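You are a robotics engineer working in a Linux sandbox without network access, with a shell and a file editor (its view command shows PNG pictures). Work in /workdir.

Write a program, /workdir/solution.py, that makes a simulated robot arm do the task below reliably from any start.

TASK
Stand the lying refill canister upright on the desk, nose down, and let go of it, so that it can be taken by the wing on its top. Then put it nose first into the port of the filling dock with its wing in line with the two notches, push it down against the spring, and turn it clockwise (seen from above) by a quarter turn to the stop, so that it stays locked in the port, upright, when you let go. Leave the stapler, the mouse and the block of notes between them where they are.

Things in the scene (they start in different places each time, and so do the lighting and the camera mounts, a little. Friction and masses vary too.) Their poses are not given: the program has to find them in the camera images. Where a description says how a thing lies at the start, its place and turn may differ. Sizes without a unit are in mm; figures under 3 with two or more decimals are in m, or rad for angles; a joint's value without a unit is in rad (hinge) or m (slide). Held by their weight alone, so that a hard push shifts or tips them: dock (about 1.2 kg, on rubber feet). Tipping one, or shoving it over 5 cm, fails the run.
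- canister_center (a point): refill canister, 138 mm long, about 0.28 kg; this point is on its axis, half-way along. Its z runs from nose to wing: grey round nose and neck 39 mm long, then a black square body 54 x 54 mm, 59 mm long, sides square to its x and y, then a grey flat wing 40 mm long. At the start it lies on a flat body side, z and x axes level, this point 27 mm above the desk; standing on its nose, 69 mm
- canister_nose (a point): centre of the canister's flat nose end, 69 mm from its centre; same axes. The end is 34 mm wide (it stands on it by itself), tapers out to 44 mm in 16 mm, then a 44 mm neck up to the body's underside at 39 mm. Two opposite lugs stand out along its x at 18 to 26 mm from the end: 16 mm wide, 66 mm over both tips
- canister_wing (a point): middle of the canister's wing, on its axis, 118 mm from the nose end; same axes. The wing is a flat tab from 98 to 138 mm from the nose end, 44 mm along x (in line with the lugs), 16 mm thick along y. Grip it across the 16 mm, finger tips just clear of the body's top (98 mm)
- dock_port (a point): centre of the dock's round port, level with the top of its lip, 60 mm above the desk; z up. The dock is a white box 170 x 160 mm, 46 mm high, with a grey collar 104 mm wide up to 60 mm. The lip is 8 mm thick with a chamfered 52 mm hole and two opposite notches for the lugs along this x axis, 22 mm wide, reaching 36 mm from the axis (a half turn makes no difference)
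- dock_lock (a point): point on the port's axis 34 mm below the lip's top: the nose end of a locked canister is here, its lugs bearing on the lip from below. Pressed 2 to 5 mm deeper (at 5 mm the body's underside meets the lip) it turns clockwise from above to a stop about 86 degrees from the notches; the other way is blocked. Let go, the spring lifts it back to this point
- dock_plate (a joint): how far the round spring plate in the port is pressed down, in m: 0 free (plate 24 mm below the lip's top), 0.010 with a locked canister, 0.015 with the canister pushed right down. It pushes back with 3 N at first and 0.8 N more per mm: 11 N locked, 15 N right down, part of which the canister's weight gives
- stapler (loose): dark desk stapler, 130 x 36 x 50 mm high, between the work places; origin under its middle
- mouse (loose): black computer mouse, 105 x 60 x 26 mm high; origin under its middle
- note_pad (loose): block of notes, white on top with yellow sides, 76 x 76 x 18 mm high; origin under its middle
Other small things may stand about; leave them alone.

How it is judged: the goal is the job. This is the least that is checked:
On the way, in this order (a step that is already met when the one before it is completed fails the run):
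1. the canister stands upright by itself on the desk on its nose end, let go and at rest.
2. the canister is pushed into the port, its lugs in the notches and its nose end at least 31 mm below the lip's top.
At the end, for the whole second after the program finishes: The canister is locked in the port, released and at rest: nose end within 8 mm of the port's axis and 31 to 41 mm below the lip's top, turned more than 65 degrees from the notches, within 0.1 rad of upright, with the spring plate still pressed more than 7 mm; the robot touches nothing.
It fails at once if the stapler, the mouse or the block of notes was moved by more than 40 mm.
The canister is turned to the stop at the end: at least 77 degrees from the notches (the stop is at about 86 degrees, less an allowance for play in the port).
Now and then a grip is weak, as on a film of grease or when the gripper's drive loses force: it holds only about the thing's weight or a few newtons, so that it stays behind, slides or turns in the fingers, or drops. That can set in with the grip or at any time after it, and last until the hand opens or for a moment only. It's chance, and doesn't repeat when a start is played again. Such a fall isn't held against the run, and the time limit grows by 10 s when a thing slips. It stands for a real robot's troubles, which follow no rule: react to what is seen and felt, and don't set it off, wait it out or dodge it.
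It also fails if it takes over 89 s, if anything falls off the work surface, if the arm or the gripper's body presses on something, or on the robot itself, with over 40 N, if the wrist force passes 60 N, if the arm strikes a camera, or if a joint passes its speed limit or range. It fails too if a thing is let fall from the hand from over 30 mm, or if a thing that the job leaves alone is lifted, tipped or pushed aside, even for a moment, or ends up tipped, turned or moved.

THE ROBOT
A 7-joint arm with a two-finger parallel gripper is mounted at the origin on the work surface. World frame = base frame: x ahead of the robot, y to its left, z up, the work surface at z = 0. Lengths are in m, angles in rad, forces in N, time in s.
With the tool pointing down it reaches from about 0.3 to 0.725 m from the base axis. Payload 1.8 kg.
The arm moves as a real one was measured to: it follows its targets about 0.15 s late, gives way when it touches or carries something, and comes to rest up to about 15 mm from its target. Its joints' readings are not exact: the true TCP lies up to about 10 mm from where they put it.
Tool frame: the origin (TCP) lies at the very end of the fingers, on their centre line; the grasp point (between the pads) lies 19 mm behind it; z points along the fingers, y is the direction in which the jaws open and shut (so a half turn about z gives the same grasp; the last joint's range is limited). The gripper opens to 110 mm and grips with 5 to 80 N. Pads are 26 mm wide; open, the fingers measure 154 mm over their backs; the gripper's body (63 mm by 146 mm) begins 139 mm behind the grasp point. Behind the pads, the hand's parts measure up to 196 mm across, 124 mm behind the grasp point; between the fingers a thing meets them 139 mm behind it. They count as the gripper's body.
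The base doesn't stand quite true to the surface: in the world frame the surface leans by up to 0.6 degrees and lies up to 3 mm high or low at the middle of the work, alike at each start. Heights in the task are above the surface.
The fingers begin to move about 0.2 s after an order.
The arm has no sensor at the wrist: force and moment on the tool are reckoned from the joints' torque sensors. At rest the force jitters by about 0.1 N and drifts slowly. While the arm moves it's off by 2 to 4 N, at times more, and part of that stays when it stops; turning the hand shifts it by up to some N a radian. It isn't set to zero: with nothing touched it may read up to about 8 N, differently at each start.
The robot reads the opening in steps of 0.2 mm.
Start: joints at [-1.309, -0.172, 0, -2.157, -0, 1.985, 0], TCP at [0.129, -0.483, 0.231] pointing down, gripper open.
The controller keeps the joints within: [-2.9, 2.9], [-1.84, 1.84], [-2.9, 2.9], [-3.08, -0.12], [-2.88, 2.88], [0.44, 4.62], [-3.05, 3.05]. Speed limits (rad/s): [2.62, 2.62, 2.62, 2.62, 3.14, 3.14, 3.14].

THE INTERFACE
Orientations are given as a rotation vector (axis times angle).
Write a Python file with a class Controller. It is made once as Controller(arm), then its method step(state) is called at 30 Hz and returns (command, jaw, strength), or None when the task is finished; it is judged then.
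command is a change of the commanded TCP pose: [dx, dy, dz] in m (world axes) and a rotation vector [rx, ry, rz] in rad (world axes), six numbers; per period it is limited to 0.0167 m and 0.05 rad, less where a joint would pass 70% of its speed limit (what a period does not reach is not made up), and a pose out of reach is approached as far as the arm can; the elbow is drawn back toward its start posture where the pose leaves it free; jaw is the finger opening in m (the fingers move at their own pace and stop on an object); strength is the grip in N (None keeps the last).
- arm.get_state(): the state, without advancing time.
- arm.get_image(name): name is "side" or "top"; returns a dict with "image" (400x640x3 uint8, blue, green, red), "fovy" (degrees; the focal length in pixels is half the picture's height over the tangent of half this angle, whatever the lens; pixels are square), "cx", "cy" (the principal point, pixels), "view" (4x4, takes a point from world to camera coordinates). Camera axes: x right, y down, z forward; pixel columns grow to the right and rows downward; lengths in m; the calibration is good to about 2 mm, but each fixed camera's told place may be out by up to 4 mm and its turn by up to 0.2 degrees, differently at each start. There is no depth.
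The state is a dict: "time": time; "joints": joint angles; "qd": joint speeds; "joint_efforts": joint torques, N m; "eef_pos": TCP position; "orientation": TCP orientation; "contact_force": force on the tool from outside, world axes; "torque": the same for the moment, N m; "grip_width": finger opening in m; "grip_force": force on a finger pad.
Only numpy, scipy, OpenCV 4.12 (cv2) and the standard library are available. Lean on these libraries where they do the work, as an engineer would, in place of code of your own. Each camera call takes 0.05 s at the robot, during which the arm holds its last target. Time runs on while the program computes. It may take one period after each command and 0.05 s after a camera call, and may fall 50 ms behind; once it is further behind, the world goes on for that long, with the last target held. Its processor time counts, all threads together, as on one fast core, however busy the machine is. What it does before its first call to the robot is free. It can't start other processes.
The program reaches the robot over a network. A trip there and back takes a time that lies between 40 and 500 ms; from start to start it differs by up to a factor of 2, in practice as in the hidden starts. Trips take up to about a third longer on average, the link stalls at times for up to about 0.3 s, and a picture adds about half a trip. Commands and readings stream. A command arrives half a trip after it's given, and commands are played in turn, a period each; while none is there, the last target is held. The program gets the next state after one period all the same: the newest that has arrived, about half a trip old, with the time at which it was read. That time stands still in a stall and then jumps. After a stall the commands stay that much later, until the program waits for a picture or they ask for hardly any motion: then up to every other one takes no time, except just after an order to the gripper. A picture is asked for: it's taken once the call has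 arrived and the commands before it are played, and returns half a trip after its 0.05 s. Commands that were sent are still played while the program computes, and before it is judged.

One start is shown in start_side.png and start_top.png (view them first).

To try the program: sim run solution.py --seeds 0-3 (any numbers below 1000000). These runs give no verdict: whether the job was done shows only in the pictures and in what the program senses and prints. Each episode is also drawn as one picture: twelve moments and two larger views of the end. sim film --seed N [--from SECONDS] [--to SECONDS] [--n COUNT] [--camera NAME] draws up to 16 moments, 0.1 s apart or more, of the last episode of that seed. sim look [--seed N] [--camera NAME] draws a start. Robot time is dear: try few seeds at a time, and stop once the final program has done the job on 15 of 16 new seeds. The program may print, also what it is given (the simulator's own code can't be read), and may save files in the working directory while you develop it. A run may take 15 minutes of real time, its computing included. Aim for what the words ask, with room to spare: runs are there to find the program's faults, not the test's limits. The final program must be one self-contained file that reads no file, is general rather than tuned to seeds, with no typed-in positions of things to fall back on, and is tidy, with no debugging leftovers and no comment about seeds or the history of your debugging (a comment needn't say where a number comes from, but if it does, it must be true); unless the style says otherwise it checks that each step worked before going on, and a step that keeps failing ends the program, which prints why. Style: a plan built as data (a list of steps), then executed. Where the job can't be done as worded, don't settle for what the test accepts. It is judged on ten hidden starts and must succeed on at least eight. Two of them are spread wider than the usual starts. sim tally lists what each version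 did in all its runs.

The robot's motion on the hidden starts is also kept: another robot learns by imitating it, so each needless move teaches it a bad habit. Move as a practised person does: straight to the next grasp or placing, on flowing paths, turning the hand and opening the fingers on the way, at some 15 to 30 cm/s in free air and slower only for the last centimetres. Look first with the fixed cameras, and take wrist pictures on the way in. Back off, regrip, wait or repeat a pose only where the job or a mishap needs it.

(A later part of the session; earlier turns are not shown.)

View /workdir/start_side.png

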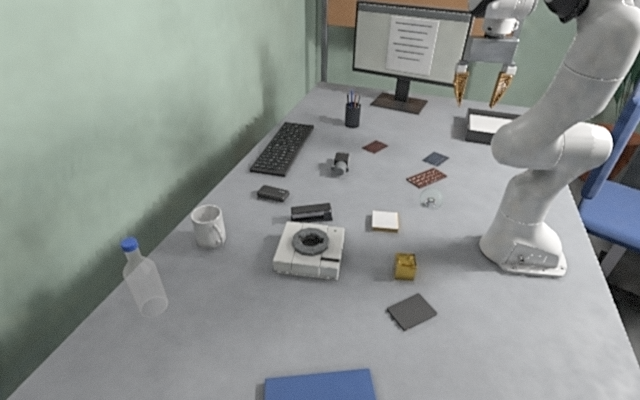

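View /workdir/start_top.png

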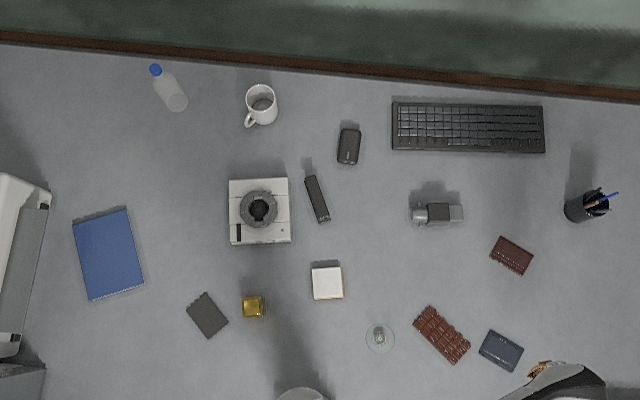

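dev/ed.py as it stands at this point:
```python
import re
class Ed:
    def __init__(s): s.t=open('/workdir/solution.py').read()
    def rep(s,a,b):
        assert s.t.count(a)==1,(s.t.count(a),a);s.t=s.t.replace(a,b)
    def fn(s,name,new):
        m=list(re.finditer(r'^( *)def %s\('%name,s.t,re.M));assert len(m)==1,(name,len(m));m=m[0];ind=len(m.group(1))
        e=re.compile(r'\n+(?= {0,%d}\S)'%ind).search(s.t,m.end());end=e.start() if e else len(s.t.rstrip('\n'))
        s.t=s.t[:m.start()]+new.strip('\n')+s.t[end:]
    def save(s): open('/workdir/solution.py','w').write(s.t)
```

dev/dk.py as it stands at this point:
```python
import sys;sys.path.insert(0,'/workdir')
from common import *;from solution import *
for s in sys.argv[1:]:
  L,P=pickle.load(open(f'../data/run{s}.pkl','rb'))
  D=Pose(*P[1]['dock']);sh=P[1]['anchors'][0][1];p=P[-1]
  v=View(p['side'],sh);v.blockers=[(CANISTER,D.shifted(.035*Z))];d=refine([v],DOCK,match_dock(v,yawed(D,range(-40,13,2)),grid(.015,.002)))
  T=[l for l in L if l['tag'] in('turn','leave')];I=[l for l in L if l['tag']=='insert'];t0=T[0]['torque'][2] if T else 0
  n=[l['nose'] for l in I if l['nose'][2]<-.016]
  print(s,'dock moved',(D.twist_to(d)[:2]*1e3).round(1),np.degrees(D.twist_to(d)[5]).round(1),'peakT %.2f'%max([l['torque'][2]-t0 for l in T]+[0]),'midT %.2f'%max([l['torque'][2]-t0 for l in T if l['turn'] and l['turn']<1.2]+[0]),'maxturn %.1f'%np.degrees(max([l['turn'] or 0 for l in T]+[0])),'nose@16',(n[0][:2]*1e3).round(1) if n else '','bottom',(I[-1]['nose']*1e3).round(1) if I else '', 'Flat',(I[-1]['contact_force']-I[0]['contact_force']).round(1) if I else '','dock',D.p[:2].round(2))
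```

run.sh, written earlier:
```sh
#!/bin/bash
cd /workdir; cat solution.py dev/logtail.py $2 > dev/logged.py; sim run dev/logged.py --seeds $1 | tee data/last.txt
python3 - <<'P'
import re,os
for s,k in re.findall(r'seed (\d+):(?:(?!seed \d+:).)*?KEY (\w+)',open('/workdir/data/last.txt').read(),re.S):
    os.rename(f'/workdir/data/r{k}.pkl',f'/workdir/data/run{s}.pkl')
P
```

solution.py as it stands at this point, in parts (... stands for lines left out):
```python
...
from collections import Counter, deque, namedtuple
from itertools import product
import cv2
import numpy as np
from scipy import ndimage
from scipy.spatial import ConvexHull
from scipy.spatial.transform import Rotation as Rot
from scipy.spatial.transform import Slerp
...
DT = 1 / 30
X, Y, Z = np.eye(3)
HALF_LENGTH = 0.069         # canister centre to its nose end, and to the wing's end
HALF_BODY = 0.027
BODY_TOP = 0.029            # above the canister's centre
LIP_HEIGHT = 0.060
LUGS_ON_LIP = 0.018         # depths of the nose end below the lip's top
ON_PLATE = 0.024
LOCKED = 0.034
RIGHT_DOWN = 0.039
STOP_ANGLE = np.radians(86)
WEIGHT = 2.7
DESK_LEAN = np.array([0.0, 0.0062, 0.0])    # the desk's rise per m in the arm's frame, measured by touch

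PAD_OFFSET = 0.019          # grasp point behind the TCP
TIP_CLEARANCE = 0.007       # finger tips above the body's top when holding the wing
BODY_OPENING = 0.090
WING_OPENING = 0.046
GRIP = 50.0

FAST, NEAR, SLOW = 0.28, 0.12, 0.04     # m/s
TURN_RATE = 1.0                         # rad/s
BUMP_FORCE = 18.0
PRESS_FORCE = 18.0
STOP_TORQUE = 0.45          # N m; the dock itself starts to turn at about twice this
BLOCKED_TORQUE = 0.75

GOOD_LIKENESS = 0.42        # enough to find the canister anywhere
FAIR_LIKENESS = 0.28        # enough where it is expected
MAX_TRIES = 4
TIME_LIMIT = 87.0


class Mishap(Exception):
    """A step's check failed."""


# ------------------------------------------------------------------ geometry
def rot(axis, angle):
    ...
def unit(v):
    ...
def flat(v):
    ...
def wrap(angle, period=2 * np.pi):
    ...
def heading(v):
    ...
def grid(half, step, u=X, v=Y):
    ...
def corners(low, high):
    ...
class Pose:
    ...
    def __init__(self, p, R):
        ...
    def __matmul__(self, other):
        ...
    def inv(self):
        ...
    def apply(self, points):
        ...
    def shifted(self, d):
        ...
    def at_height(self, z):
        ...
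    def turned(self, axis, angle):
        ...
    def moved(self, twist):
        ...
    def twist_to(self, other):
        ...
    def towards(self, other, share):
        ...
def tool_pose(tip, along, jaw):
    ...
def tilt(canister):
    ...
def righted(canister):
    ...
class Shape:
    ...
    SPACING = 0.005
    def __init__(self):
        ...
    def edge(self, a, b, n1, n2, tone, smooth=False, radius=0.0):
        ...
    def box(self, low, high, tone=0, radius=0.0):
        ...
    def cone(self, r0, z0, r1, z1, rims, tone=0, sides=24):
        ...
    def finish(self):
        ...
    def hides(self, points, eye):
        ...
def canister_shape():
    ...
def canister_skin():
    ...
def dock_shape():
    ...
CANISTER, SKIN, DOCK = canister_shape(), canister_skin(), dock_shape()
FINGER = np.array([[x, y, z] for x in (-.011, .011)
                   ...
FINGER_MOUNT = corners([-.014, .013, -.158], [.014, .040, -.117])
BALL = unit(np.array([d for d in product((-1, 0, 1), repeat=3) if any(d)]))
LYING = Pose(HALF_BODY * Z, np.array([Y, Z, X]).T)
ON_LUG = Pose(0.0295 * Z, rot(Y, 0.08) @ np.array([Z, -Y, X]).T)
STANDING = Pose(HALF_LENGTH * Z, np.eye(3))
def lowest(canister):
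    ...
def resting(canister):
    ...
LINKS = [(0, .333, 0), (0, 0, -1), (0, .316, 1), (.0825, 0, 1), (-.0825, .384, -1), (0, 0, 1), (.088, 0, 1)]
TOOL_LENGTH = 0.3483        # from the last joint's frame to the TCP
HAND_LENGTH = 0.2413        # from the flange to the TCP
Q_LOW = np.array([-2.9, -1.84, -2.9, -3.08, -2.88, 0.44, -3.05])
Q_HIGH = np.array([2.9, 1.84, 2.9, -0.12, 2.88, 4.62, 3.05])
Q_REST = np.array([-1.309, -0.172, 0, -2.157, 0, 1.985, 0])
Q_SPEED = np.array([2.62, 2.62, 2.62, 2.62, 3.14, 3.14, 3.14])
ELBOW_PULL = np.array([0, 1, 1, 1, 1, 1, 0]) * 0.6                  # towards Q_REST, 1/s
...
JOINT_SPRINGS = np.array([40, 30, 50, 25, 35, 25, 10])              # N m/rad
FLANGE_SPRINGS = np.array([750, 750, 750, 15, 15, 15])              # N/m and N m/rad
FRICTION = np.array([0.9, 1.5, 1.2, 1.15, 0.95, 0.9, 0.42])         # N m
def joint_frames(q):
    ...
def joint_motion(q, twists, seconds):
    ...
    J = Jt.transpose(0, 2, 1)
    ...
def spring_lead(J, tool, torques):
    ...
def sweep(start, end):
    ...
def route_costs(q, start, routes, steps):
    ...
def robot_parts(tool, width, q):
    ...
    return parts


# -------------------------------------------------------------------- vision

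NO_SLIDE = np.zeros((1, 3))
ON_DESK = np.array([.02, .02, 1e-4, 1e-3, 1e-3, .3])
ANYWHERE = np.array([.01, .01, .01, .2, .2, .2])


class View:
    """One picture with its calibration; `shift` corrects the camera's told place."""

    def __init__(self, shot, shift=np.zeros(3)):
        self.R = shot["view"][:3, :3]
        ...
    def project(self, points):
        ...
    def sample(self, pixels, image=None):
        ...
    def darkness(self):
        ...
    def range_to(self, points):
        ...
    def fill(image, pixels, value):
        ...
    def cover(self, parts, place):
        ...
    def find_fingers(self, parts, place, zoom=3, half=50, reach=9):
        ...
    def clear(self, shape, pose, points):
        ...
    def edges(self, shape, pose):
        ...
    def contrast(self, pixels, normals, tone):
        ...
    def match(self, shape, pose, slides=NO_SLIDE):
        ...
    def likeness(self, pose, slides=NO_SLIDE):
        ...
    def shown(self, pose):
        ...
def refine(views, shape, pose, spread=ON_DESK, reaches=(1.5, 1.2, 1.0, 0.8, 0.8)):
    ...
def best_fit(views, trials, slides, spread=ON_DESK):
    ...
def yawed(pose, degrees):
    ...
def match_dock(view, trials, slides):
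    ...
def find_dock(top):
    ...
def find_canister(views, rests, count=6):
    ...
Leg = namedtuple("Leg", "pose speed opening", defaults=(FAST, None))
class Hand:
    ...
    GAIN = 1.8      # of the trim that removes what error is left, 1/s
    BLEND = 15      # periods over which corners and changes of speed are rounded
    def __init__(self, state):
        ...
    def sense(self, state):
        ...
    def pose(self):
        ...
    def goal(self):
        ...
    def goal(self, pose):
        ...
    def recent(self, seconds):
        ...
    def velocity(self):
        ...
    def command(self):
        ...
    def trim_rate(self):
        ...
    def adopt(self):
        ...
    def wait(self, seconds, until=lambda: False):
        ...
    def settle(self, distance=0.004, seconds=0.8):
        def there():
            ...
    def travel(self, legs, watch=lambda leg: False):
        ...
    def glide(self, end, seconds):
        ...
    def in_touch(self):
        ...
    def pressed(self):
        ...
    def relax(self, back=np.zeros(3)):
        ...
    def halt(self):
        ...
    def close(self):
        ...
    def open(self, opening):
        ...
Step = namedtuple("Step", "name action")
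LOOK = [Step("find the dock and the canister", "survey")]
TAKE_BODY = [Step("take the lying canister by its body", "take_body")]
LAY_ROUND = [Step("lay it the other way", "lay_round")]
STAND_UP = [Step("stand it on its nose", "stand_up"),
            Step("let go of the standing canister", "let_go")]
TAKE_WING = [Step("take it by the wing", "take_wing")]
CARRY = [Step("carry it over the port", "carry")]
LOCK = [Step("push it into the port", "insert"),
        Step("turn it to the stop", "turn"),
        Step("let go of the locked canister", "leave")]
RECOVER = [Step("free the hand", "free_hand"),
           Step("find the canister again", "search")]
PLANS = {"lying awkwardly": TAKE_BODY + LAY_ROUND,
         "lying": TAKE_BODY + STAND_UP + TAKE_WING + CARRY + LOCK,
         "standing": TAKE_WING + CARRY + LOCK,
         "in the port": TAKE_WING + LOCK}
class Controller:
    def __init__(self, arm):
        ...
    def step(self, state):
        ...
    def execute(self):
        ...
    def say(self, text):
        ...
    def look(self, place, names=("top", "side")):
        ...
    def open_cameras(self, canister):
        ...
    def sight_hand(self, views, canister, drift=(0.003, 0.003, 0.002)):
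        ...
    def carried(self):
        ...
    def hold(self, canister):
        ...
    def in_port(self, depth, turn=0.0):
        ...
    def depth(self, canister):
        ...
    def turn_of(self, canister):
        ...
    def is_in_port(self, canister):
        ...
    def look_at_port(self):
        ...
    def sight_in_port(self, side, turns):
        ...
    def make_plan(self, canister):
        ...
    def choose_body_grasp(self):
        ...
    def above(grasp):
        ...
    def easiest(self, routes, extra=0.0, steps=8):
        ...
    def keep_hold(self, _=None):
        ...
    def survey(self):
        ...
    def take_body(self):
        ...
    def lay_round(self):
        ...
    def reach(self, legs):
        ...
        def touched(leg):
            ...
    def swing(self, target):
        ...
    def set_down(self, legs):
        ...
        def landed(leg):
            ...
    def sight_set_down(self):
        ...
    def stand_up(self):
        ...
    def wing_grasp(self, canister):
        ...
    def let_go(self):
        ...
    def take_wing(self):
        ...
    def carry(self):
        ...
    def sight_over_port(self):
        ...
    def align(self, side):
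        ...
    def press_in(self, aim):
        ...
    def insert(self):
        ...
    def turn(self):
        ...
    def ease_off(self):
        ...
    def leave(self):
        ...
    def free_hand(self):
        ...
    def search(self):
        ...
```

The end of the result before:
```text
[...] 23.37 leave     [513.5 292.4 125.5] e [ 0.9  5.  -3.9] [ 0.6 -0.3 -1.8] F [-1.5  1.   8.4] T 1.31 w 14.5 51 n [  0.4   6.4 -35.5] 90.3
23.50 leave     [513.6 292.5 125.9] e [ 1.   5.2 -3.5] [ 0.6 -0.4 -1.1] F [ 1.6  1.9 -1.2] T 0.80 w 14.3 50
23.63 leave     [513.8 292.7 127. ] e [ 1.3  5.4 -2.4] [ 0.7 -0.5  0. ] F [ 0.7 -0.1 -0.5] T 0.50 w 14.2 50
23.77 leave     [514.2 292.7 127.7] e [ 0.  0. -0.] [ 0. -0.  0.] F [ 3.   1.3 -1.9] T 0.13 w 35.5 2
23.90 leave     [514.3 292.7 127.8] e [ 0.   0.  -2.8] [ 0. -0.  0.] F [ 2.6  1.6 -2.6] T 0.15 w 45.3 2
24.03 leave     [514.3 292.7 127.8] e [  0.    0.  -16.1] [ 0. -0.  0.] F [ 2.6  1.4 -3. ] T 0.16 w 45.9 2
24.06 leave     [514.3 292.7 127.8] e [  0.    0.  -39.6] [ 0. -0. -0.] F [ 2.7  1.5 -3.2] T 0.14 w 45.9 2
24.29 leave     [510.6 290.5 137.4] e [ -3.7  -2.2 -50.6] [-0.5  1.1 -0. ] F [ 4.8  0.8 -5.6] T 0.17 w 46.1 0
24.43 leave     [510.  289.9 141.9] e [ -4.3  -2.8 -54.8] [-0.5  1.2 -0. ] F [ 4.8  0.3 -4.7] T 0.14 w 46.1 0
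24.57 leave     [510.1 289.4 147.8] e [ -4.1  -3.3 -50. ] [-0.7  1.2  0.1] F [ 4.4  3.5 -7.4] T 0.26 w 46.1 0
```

```bash
cd /workdir/dev && python3 - <<'E'
from ed import Ed
e=Ed()
e.rep("TIP_CLEARANCE = 0.007 ","TIP_CLEARANCE = 0.009 ")
e.rep("RIGHT_DOWN = 0.039\n","")
e.rep("TIME_LIMIT = 87.0\n","")
e.rep("ANYWHERE = np.array([.01, .01, .01, .2, .2, .2])\n","")
e.save()
E
cd /workdir; dev/run.sh 7-12 2>&1 | grep -v "done:"
```

```text
seed 7: ran (26.22 s, 0.97 s of it while the program computed)
  peaks (forces smoothed over 0.04 s; joint_speed as a share of its limit): {'wrist_N': 22.74, 'joint_speed': 0.6}
  printed:
      0.3 s  the canister is lying at [0.594 0.167 0.027]
          hand True [-1.5 -1.1  0. ] -> [-2.3 -1.4  2.3]
          down 0.69 ['top', 'side'] (array([-1.1, -0.9,  3.3]), np.float64(0.6))
          hand True [-2.3 -1.4  2.3] -> [-5.3 -0.7  0. ]
          hand True [-5.3 -0.7  2.7] -> [-5.7  1.2  2.6]
          align [-5.7  1.2  2.6] -> [-5.4  4.3  2.6] score 0.59 held [ 3.7 -0.  38.4]
          port 0.54 depth 39.2 turn -2.2 felt 39.3 dock [ 0.4955 -0.2641  0.06  ]
     23.1 s  turned by 87 degrees
          port 0.60 depth 36.3 turn 84.9  dock [ 0.4955 -0.2641  0.06  ]
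     24.8 s  seen 36 mm deep, turned by 85 degrees
     24.8 s  the canister is locked in the port
    KEY 01280b97
seed 8: ran (26.66 s, 1.07 s of it while the program computed)
  peaks (forces smoothed over 0.04 s; joint_speed as a share of its limit): {'wrist_N': 21.54, 'joint_speed': 0.51}
  printed:
      0.3 s  the canister is lying at [ 0.583 -0.295  0.027]
          hand True [ 0.7 -0.4  0. ] -> [-0.5 -0.9  5.1]
          down 0.60 ['top', 'side'] (array([0. , 0.7, 0.1]), np.float64(2.1))
          hand True [-0.5 -0.9  5.1] -> [-2.7 -0.3  2.7]
          hand True [-2.7 -0.3 -0.9] -> [-6.5 -0.3 -0.9]
          align [-6.5 -0.3 -0.9] -> [-6.4 -0.6 -0.9] score 0.67 held [ 0.8  0.  36.7]
          port 0.58 depth 39.0 turn -0.6 felt 41.0 dock [0.5446 0.2959 0.06  ]
     23.7 s  turned by 87 degrees
          port 0.59 depth 36.8 turn 83.4  dock [0.5446 0.2959 0.06  ]
     25.2 s  seen 37 mm deep, turned by 83 degrees
     25.2 s  the canister is locked in the port
    KEY 006dfde6
seed 9: ran (25.12 s, 1.04 s of it while the program computed)
  peaks (forces smoothed over 0.04 s; joint_speed as a share of its limit): {'wrist_N': 24.37, 'joint_speed': 0.49}
  printed:
      0.3 s  the canister is lying at [0.621 0.252 0.027]
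          hand True [ 2.9 -1.9  0. ] -> [-1.2  1.5 -0.3]
          down 0.78 ['top'] (array([-0.4, -1.6,  3.6]), np.float64(0.7))
          hand True [-1.2  1.5 -0.3] -> [-1.2  2.  -1.9]
          hand False [-1.2  2.   0.7] -> [-1.2  2.   0.7]
          align [-1.2  2.   0.7] -> [-1.9  9.4  0.7] score 0.58 held [ 0.  -0.  35.8]
          port 0.49 depth 46.1 turn -0.2 felt 38.5 dock [ 0.6434 -0.1747  0.06  ]
     22.1 s  turned by 89 degrees
          port 0.75 depth 36.2 turn 89.4  dock [ 0.6434 -0.1747  0.06  ]
     23.7 s  seen 36 mm deep, turned by 89 degrees
     23.7 s  the canister is locked in the port
    KEY 0295f41b
seed 10: ran (24.52 s, 1.03 s of it while the program computed)
  peaks (forces smoothed over 0.04 s; joint_speed as a share of its limit): {'wrist_N': 22.61, 'joint_speed': 0.51}
  printed:
      0.3 s  the canister is lying at [ 0.627 -0.154  0.027]
          hand True [ 0.2 -2.9  0. ] -> [-5.6  3.7 -1.9]
          down 0.84 ['top'] (array([-2.6, -2.1,  1.1]), np.float64(1.7))
          hand True [-5.6  3.7 -1.9] -> [-6.6  3.6  3.1]
          hand True [-6.6  3.6  0.8] -> [-6.6 -0.4  1. ]
          align [-6.6 -0.4  1. ] -> [-7.9  1.8  1. ] score 0.46 held [-1.7 -0.  37. ]
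          port 0.30 depth 38.9 turn -3.1 felt 39.4 dock [0.6615 0.2065 0.06  ]
     21.5 s  turned by 88 degrees
          port 0.60 depth 36.2 turn 85.2  dock [0.6615 0.2065 0.06  ]
     23.1 s  seen 36 mm deep, turned by 85 degrees
     23.1 s  the canister is locked in the port
    KEY 00482850
seed 11: ran (24.7 s, 1.07 s of it while the program computed)
  peaks (forces smoothed over 0.04 s; joint_speed as a share of its limit): {'wrist_N': 21.72, 'joint_speed': 0.54}
  printed:
      0.3 s  the canister is lying at [ 0.52  -0.174  0.027]
          hand True [-4.  -1.1  0. ] -> [-4.1  0.3  4.3]
          down 0.61 ['top', 'side'] (array([ 0.2,  1.9, -1.2]), np.float64(0.5))
          hand True [-4.1  0.3  4.3] -> [-7.8  0.7  2.3]
          hand True [-7.8  0.7 -0.2] -> [-12.   -3.9  -0.1]
          align [-12.   -3.9  -0.1] -> [-12.8   1.   -0.1] score 0.49 held [ 0.6  0.  35.7]
          port 0.36 depth 38.6 turn -1.1 felt 37.0 dock [0.516  0.2236 0.06  ]
     21.7 s  turned by 89 degrees
          port 0.60 depth 33.4 turn 84.2  dock [0.516  0.2236 0.06  ]
     23.3 s  seen 33 mm deep, turned by 84 degrees
     23.3 s  the canister is locked in the port
    KEY 0247811d
seed 12: ran (24.91 s, 1.2 s of it while the program computed)
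  peaks (forces smoothed over 0.04 s; joint_speed as a share of its limit): {'wrist_N': 23.32, 'joint_speed': 0.58}
  printed:
      0.3 s  the canister is lying at [0.427 0.205 0.027]
          hand True [ 0.3 -0.4  0. ] -> [-3.9  5.1  0.4]
          down 0.65 ['top'] (array([-3.4, -2.8,  3.6]), np.float64(1.1))
          hand True [-3.9  5.1  0.4] -> [-3.6  4.2  3.6]
          hand True [-3.6  4.2  6.3] -> [-3.4 12.2  5.8]
          align [-3.4 12.2  5.8] -> [-4.  11.   5.8] score 0.60 held [-1.2  0.  38.4]
          port 0.59 depth 38.8 turn -2.3 felt 38.9 dock [ 0.4715 -0.2274  0.06  ]
     21.9 s  turned by 87 degrees
          port 0.60 depth 34.4 turn 83.2  dock [ 0.4715 -0.2274  0.06  ]
     23.5 s  seen 34 mm deep, turned by 83 degrees
     23.5 s  the canister is locked in the port
    KEY 00b3025d
seed 7 drawn, picture: /workdir/pics/film_39_7.png
seed 8 drawn, picture: /workdir/pics/film_39_8.png
seed 9 drawn, picture: /workdir/pics/film_39_9.png
seed 10 drawn, picture: /workdir/pics/film_39_10.png
seed 11 drawn, picture: /workdir/pics/film_39_11.png
seed 12 drawn, picture: /workdir/pics/film_39_12.png
6 run
```

```bash
cd /workdir/dev && python3 dk.py 7 8 9 10 11 12; python3 - <<'E'
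import pickle,numpy as np
for s in range(7,13):
    L,P=pickle.load(open(f'../data/run{s}.pkl','rb'))
    print(s,[(l['tag'],round(l['time'],1),round(l['grip_force']),round(l['grip_width']*1e3,1)) for l in L if l['jaw']==0 and l['tag'] in('stand_up','carry','insert','turn') and l['grip_force']<40][:6], max(l['grip_force'] for l in L if l['jaw']>0 and l['grip_width']>l['jaw']-0.004 and l['tag']!='x'))
E
```

View /workdir/pics/film_39_9.png

```text
7 dock moved [ 0.6 -0.2] -0.9 peakT 1.15 midT 0.16 maxturn 89.3 nose@16 [-0.6  0.6] bottom [  1.7  -2.1 -39.2] Flat [-2.   2.2 20. ] dock [ 0.5  -0.26]
8 dock moved [-0.4  0.1] -0.1 peakT 1.14 midT 0.37 maxturn 89.2 nose@16 [-0.9 -0.4] bottom [ -0.2   0.3 -40.9] Flat [-3.3 -1.9 23. ] dock [0.54 0.3 ]
9 dock moved [0.4 0.5] -0.6 peakT 1.22 midT 0.42 maxturn 90.7 nose@16 [-0.3  0.5] bottom [  1.9   1.3 -38.4] Flat [-0.3  1.1 22.4] dock [ 0.64 -0.17]
10 dock moved [-0.4 -0.1] -0.1 peakT 0.77 midT 0.12 maxturn 89.6 nose@16 [-0.7 -0.2] bottom [ -0.3  -0.1 -39.3] Flat [-5.1 -2.4 21.4] dock [0.66 0.21]
11 dock moved [-0.1 -0. ] -1.1 peakT 0.51 midT 0.08 maxturn 91.1 nose@16 [-0.7 -0.5] bottom [ -0.1  -0.4 -36.8] Flat [-3.5  0.1 21.7] dock [0.52 0.22]
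12 dock moved [0.9 0.5] -0.1 peakT 1.70 midT 0.83 maxturn 89.0 nose@16 [-0.3  1.2] bottom [  1.9   0.5 -38.8] Flat [-1.8  3.5 22.7] dock [ 0.47 -0.23]
7 [] 0.0
8 [] 0.0
9 [] 0.0
10 [] 0.17432263295631856
11 [('carry', 14.8, 32, 14.3), ('carry', 14.8, 24, 14.8)] 0.0
12 [] 1.0090552011388354
```

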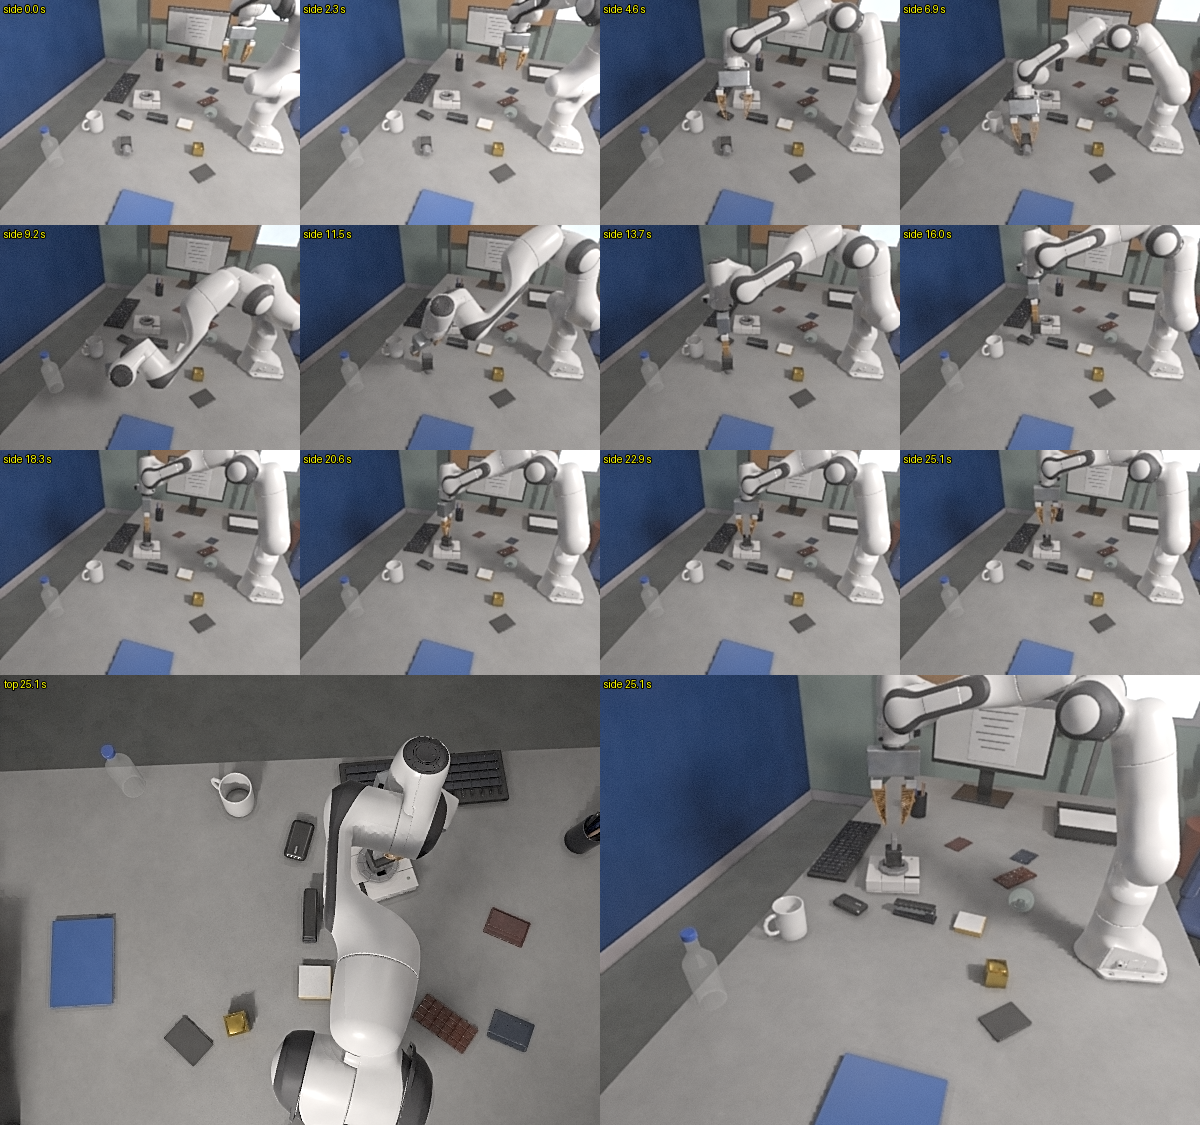

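```bash
cd /workdir/dev && cat > mkinj.py <<'E'
import sys
name,tag,delay,kind=sys.argv[1:5]
open(f'inj_{name}.py','w').write(f'''
_I=dict(t0=None,done=False)
def _inject(s,st,r):
    if _I['done']: return r
    if _I['t0'] is None and s.tag=={tag!r}: _I['t0']=len(s.L)
    if _I['t0'] is None: return r
    t=(len(s.L)-_I['t0'])/30-{delay}
    if t<0: return r
    if {kind!r}=='drop':
        _I.setdefault('w',st['grip_width'])
        if t>0.6: _I['done']=True
        return r[0],_I['w']+0.008,r[2]
    if r[1]>0: _I['done']=True;return r
    return r[0],r[1],5.0
''')
E
python3 mkinj.py A stand_up 0.9 drop; python3 mkinj.py C stand_up 0 weak; python3 mkinj.py D carry 0 weak; python3 mkinj.py B carry 0.6 drop
cd ..; dev/run.sh 7 dev/inj_A.py;  dev/run.sh 8 dev/inj_C.py; dev/run.sh 11 dev/inj_D.py; dev/run.sh 12 dev/inj_B.py
```

```text
seed 7: ran (39.54 s, 3.2 s of it while the program computed)
  peaks (forces smoothed over 0.04 s; joint_speed as a share of its limit): {'wrist_N': 24.14, 'joint_speed': 0.62}
  printed:
      0.3 s  the canister is lying at [0.594 0.167 0.027]
      0.3 s  done: find the dock and the canister
      6.3 s  done: take the lying canister by its body
      8.4 s  could not stand it on its nose: it slipped out of the fingers
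      9.8 s  done: free the hand
     13.8 s  the canister is lying at [0.597 0.175 0.027]
     13.8 s  done: find the canister again
     19.8 s  done: take the lying canister by its body
          hand True [-1.5 -1.1  0. ] -> [-1.5 -1.4  2.5]
          down 0.77 ['top', 'side'] (array([-1.2, -0. ,  6.2]), np.float64(1.6))
     23.7 s  done: stand it on its nose
          hand True [-1.5 -1.4  2.5] -> [-6.5 -1.2  0.2]
     27.2 s  done: let go of the standing canister
     28.8 s  done: take it by the wing
          hand True [-6.5 -1.2  2.9] -> [-5.8  0.8  2.8]
          align [-5.8  0.8  2.8] -> [-5.6  6.7  2.8] score 0.59 held [ 1.5 -0.  36.7]
     31.8 s  done: carry it over the port
          port 0.53 depth 38.5 turn -1.4 felt 39.6 dock [ 0.4955 -0.2641  0.06  ]
     34.0 s  done: push it into the port
     36.5 s  turned by 88 degrees
     36.5 s  done: turn it to the stop
          port 0.61 depth 36.2 turn 85.2  dock [ 0.4955 -0.2641  0.06  ]
     38.1 s  seen 36 mm deep, turned by 85 degrees
     38.1 s  done: let go of the locked canister
     38.1 s  the canister is locked in the port
    KEY 01280b97
seed 7 drawn, picture: /workdir/pics/film_40_7.png
1 run
seed 8: ran (26.66 s, 1.11 s of it while the program computed)
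  peaks (forces smoothed over 0.04 s; joint_speed as a share of its limit): {'wrist_N': 21.91, 'joint_speed': 0.51}
  printed:
      0.3 s  the canister is lying at [ 0.583 -0.295  0.027]
      0.3 s  done: find the dock and the canister
      6.6 s  done: take the lying canister by its body
          hand True [ 0.7 -0.4  0. ] -> [-0.5 -0.1  5. ]
          down 0.62 ['top', 'side'] (array([0.1, 4.1, 1.8]), np.float64(2.0))
     10.5 s  done: stand it on its nose
          hand True [-0.5 -0.1  5. ] -> [-2.7  0.5  2.5]
     13.9 s  done: let go of the standing canister
     15.5 s  done: take it by the wing
          hand True [-2.7  0.5 -1.1] -> [-6.1 -0.5 -1.1]
          align [-6.1 -0.5 -1.1] -> [-5.9 -1.3 -1.1] score 0.66 held [ 1.7  0.  36.5]
     19.2 s  done: carry it over the port
          port 0.61 depth 40.3 turn -0.7 felt 41.4 dock [0.5446 0.2959 0.06  ]
     21.3 s  done: push it into the port
     23.7 s  turned by 87 degrees
     23.7 s  done: turn it to the stop
          port 0.56 depth 35.0 turn 85.4  dock [0.5446 0.2959 0.06  ]
     25.3 s  seen 35 mm deep, turned by 85 degrees
     25.3 s  done: let go of the locked canister
     25.3 s  the canister is locked in the port
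    KEY 006dfde6
seed 8 drawn, picture: /workdir/pics/film_41_8.png
1 run
seed 11: ran (24.97 s, 1.1 s of it while the program computed)
  peaks (forces smoothed over 0.04 s; joint_speed as a share of its limit): {'wrist_N': 20.82, 'joint_speed': 0.54}
  printed:
      0.3 s  the canister is lying at [ 0.52  -0.174  0.027]
      0.3 s  done: find the dock and the canister
      6.1 s  done: take the lying canister by its body
          hand True [-4.  -1.1  0. ] -> [-4.2  0.5  5.7]
          down 0.61 ['top', 'side'] (array([ 0.3,  1.8, -2.5]), np.float64(0.6))
      9.5 s  done: stand it on its nose
          hand True [-4.2  0.5  5.7] -> [-7.1  1.1  3.6]
     12.8 s  done: let go of the standing canister
     14.3 s  done: take it by the wing
          hand True [-7.1  1.1  1.2] -> [-12.3  -2.6   1.2]
          align [-12.3  -2.6   1.2] -> [-11.6  -2.3   1.2] score 0.50 held [ 1.3  0.  35.7]
     17.1 s  done: carry it over the port
          port 0.47 depth 41.4 turn -3.7 felt 42.4 dock [0.516  0.2236 0.06  ]
     19.3 s  done: push it into the port
     22.0 s  turned by 92 degrees
     22.0 s  done: turn it to the stop
          port 0.59 depth 35.2 turn 87.9  dock [0.516  0.2236 0.06  ]
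     23.6 s  seen 35 mm deep, turned by 88 degrees
     23.6 s  done: let go of the locked canister
     23.6 s  the canister is locked in the port
    KEY 0247811d
seed 11 drawn, picture: /workdir/pics/film_42_11.png
1 run
seed 12: ran (51.04 s, 3.17 s of it while the program computed)
  peaks (forces smoothed over 0.04 s; joint_speed as a share of its limit): {'wrist_N': 22.83, 'joint_speed': 0.58}
  printed:
      0.3 s  the canister is lying at [0.427 0.205 0.027]
      0.3 s  done: find the dock and the canister
      6.4 s  done: take the lying canister by its body
          hand True [ 0.3 -0.4  0. ] -> [-3.9  5.1  0.4]
          down 0.66 ['top'] (array([-3.5, -2.8,  3.4]), np.float64(1.1))
      9.6 s  done: stand it on its nose
          hand True [-3.9  5.1  0.4] -> [-4.3  4.1  3.7]
     12.8 s  done: let go of the standing canister
     14.5 s  done: take it by the wing
     16.2 s  could not carry it over the port: it slipped out of the fingers
     17.6 s  done: free the hand
     20.4 s  the canister is lying awkwardly at [0.372 0.068 0.027]
     20.4 s  done: find the canister again
     26.4 s  done: take the lying canister by its body
          hand True [-4.3  4.1  6.4] -> [-4.1  4.1  6.4]
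          down 0.45 ['side'] (array([0. , 0.5, 0.2]), np.float64(89.7))
     29.9 s  the canister is lying at [0.364 0.101 0.027]
     29.9 s  done: lay it the other way
     33.1 s  done: take the lying canister by its body
          hand True [-4.1  4.1  6.4] -> [-6.5  2.8  6.3]
          down 0.67 ['top'] (array([-1.8,  0.2, -0.3]), np.float64(1.9))
     36.3 s  done: stand it on its nose
          hand True [-6.5  2.8  6.3] -> [-5.4  3.7  5.3]
     39.3 s  done: let go of the standing canister
     40.9 s  done: take it by the wing
          hand True [-5.4  3.7  7.3] -> [-4.3 11.9  6.8]
          align [-4.3 11.9  6.8] -> [-5.6 12.3  6.8] score 0.60 held [-1.9  0.  38.5]
     43.4 s  done: carry it over the port
          port 0.62 depth 38.3 turn -1.3 felt 38.3 dock [ 0.4715 -0.2274  0.06  ]
     45.4 s  done: push it into the port
     47.9 s  turned by 88 degrees
     47.9 s  done: turn it to the stop
          port 0.60 depth 34.7 turn 84.2  dock [ 0.4715 -0.2274  0.06  ]
     49.6 s  seen 35 mm deep, turned by 84 degrees
     49.6 s  done: let go of the locked canister
     49.6 s  the canister is locked in the port
    KEY 00b3025d
seed 12 drawn, picture: /workdir/pics/film_43_12.png
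1 run
```

```bash
cd /workdir; sim tally | tail -7; sim film --seed 12 --from 15 --to 37 --n 16 --camera top
```

View /workdir/pics/film_43_12.png

```text
version 7, dev/logged.py: 4 runs, on seeds 0-1,5-6; peak wrist force 27 N, highest fall 0 mm, largest shift of a thing to be left alone 0 mm
version 8, dev/logged.py: 6 runs, on seeds 7-12; peak wrist force 24 N, highest fall 0 mm, largest shift of a thing to be left alone 0 mm
version 9, dev/logged.py: 1 runs, on seeds 7; peak wrist force 24 N, highest fall 18 mm, largest shift of a thing to be left alone 0 mm
version 10, dev/logged.py: 1 runs, on seeds 8; peak wrist force 22 N, highest fall 0 mm, largest shift of a thing to be left alone 0 mm
version 11, dev/logged.py: 1 runs, on seeds 11; peak wrist force 21 N, highest fall 0 mm, largest shift of a thing to be left alone 0 mm
version 12, dev/logged.py: 1 runs, on seeds 12; peak wrist force 23 N, highest fall 71 mm, largest shift of a thing to be left alone 34 mm
The program as it stands hasn't run.
picture: /workdir/pics/part_0_12.png
```

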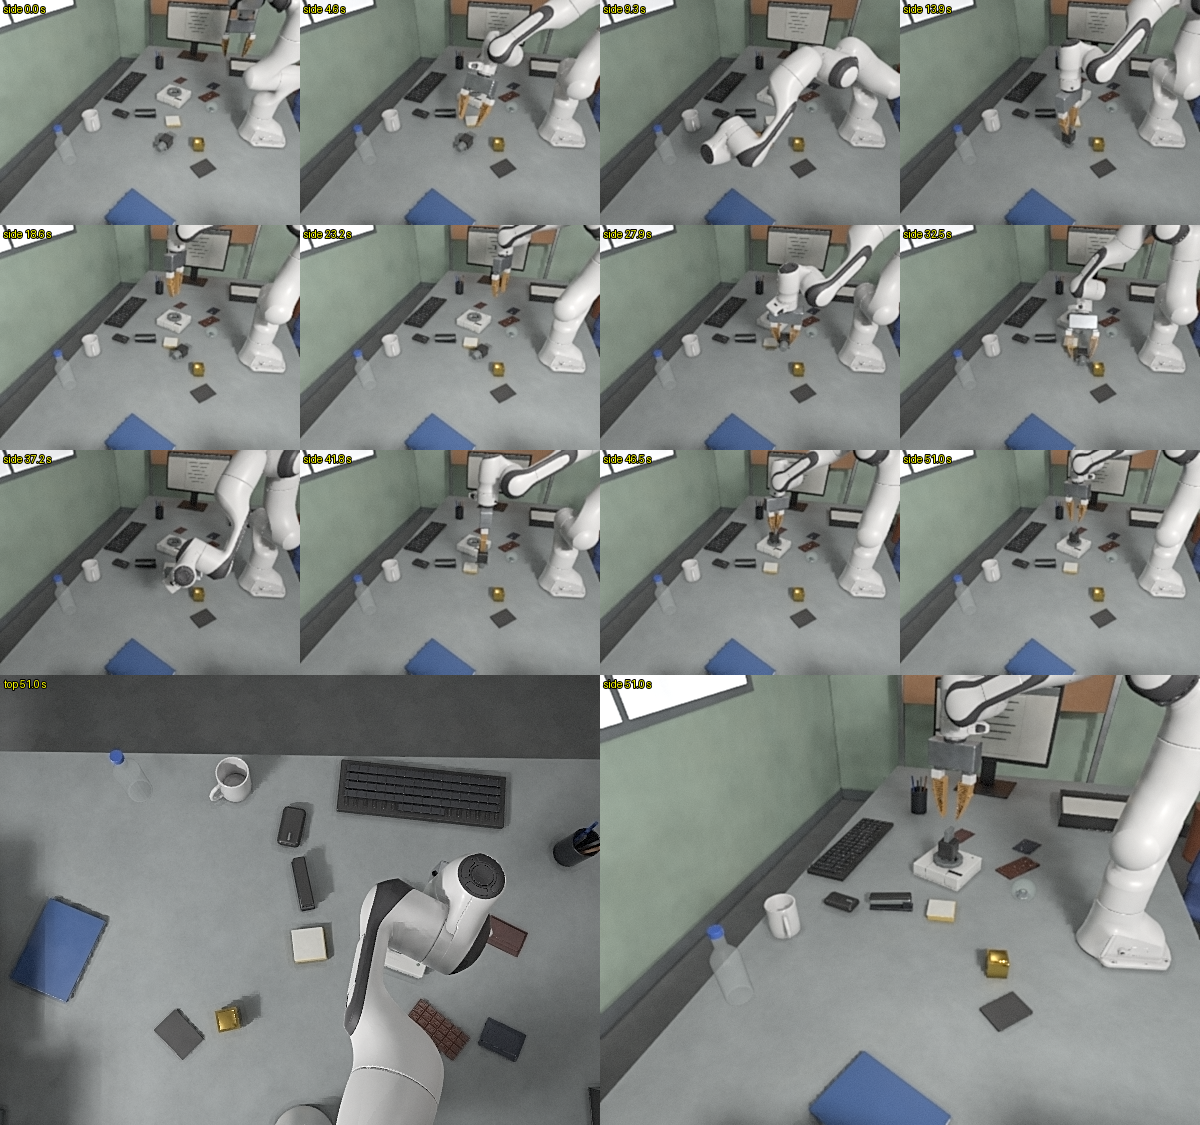

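View /workdir/pics/part_0_12.png

```bash
cd /workdir/dev; python3 - <<'E'
import pickle,cv2,numpy as np
L,P=pickle.load(open('../data/run12.pkl','rb'))
ims=[p['top']['image'] for p in P if 'top' in p]
print([(p['tag'],'top' in p) for p in P])
cv2.imwrite('../pics/m0.png',np.vstack([cv2.resize(ims[i][60:330,160:480],None,fx=3,fy=3,interpolation=cv2.INTER_CUBIC)[200:750] for i in (0,2)]))
E
```

View /workdir/pics/m0.png

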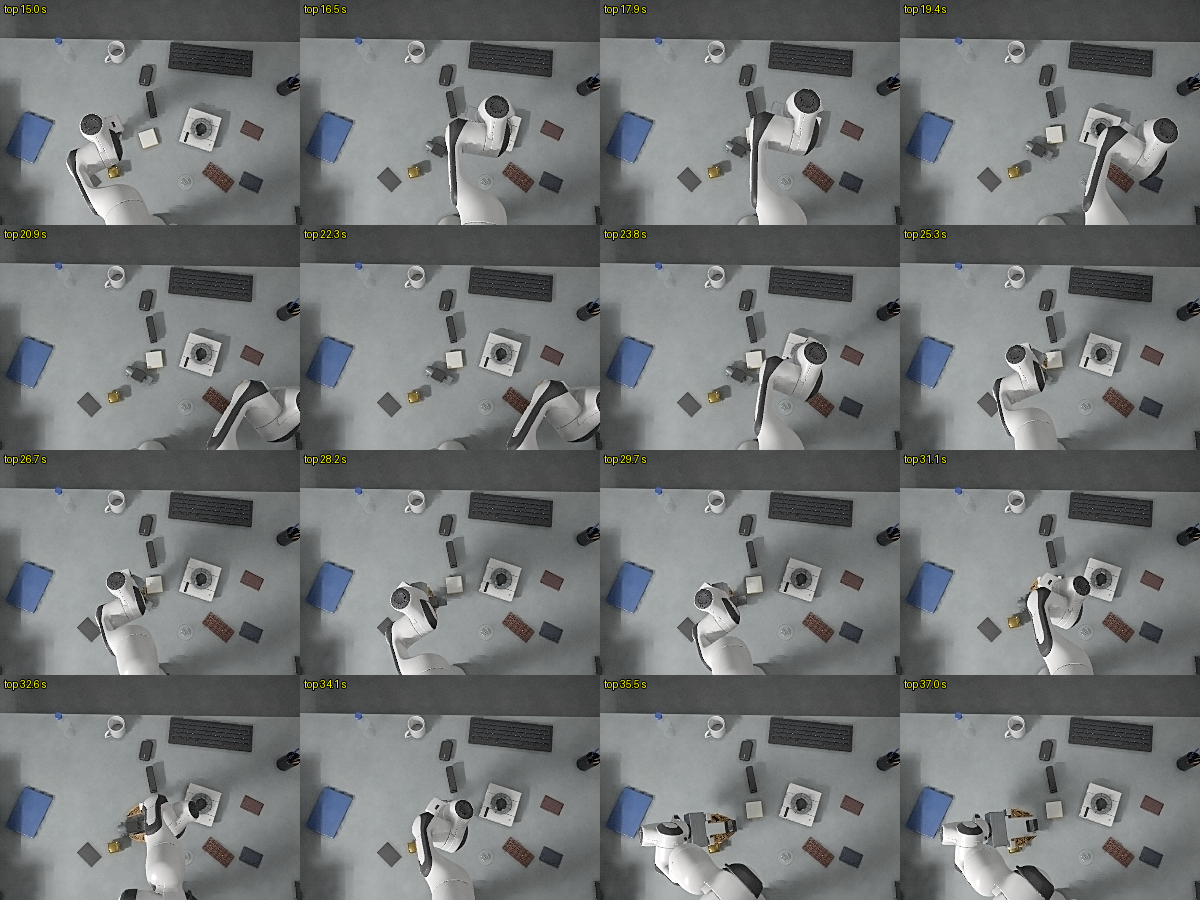

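```text
[('survey', True), ('stand_up', True), ('let_go', False), ('search', True), ('search', True), ('lay_round', False), ('stand_up', True), ('let_go', False), ('carry', False), ('insert', False), ('leave', False)]
```

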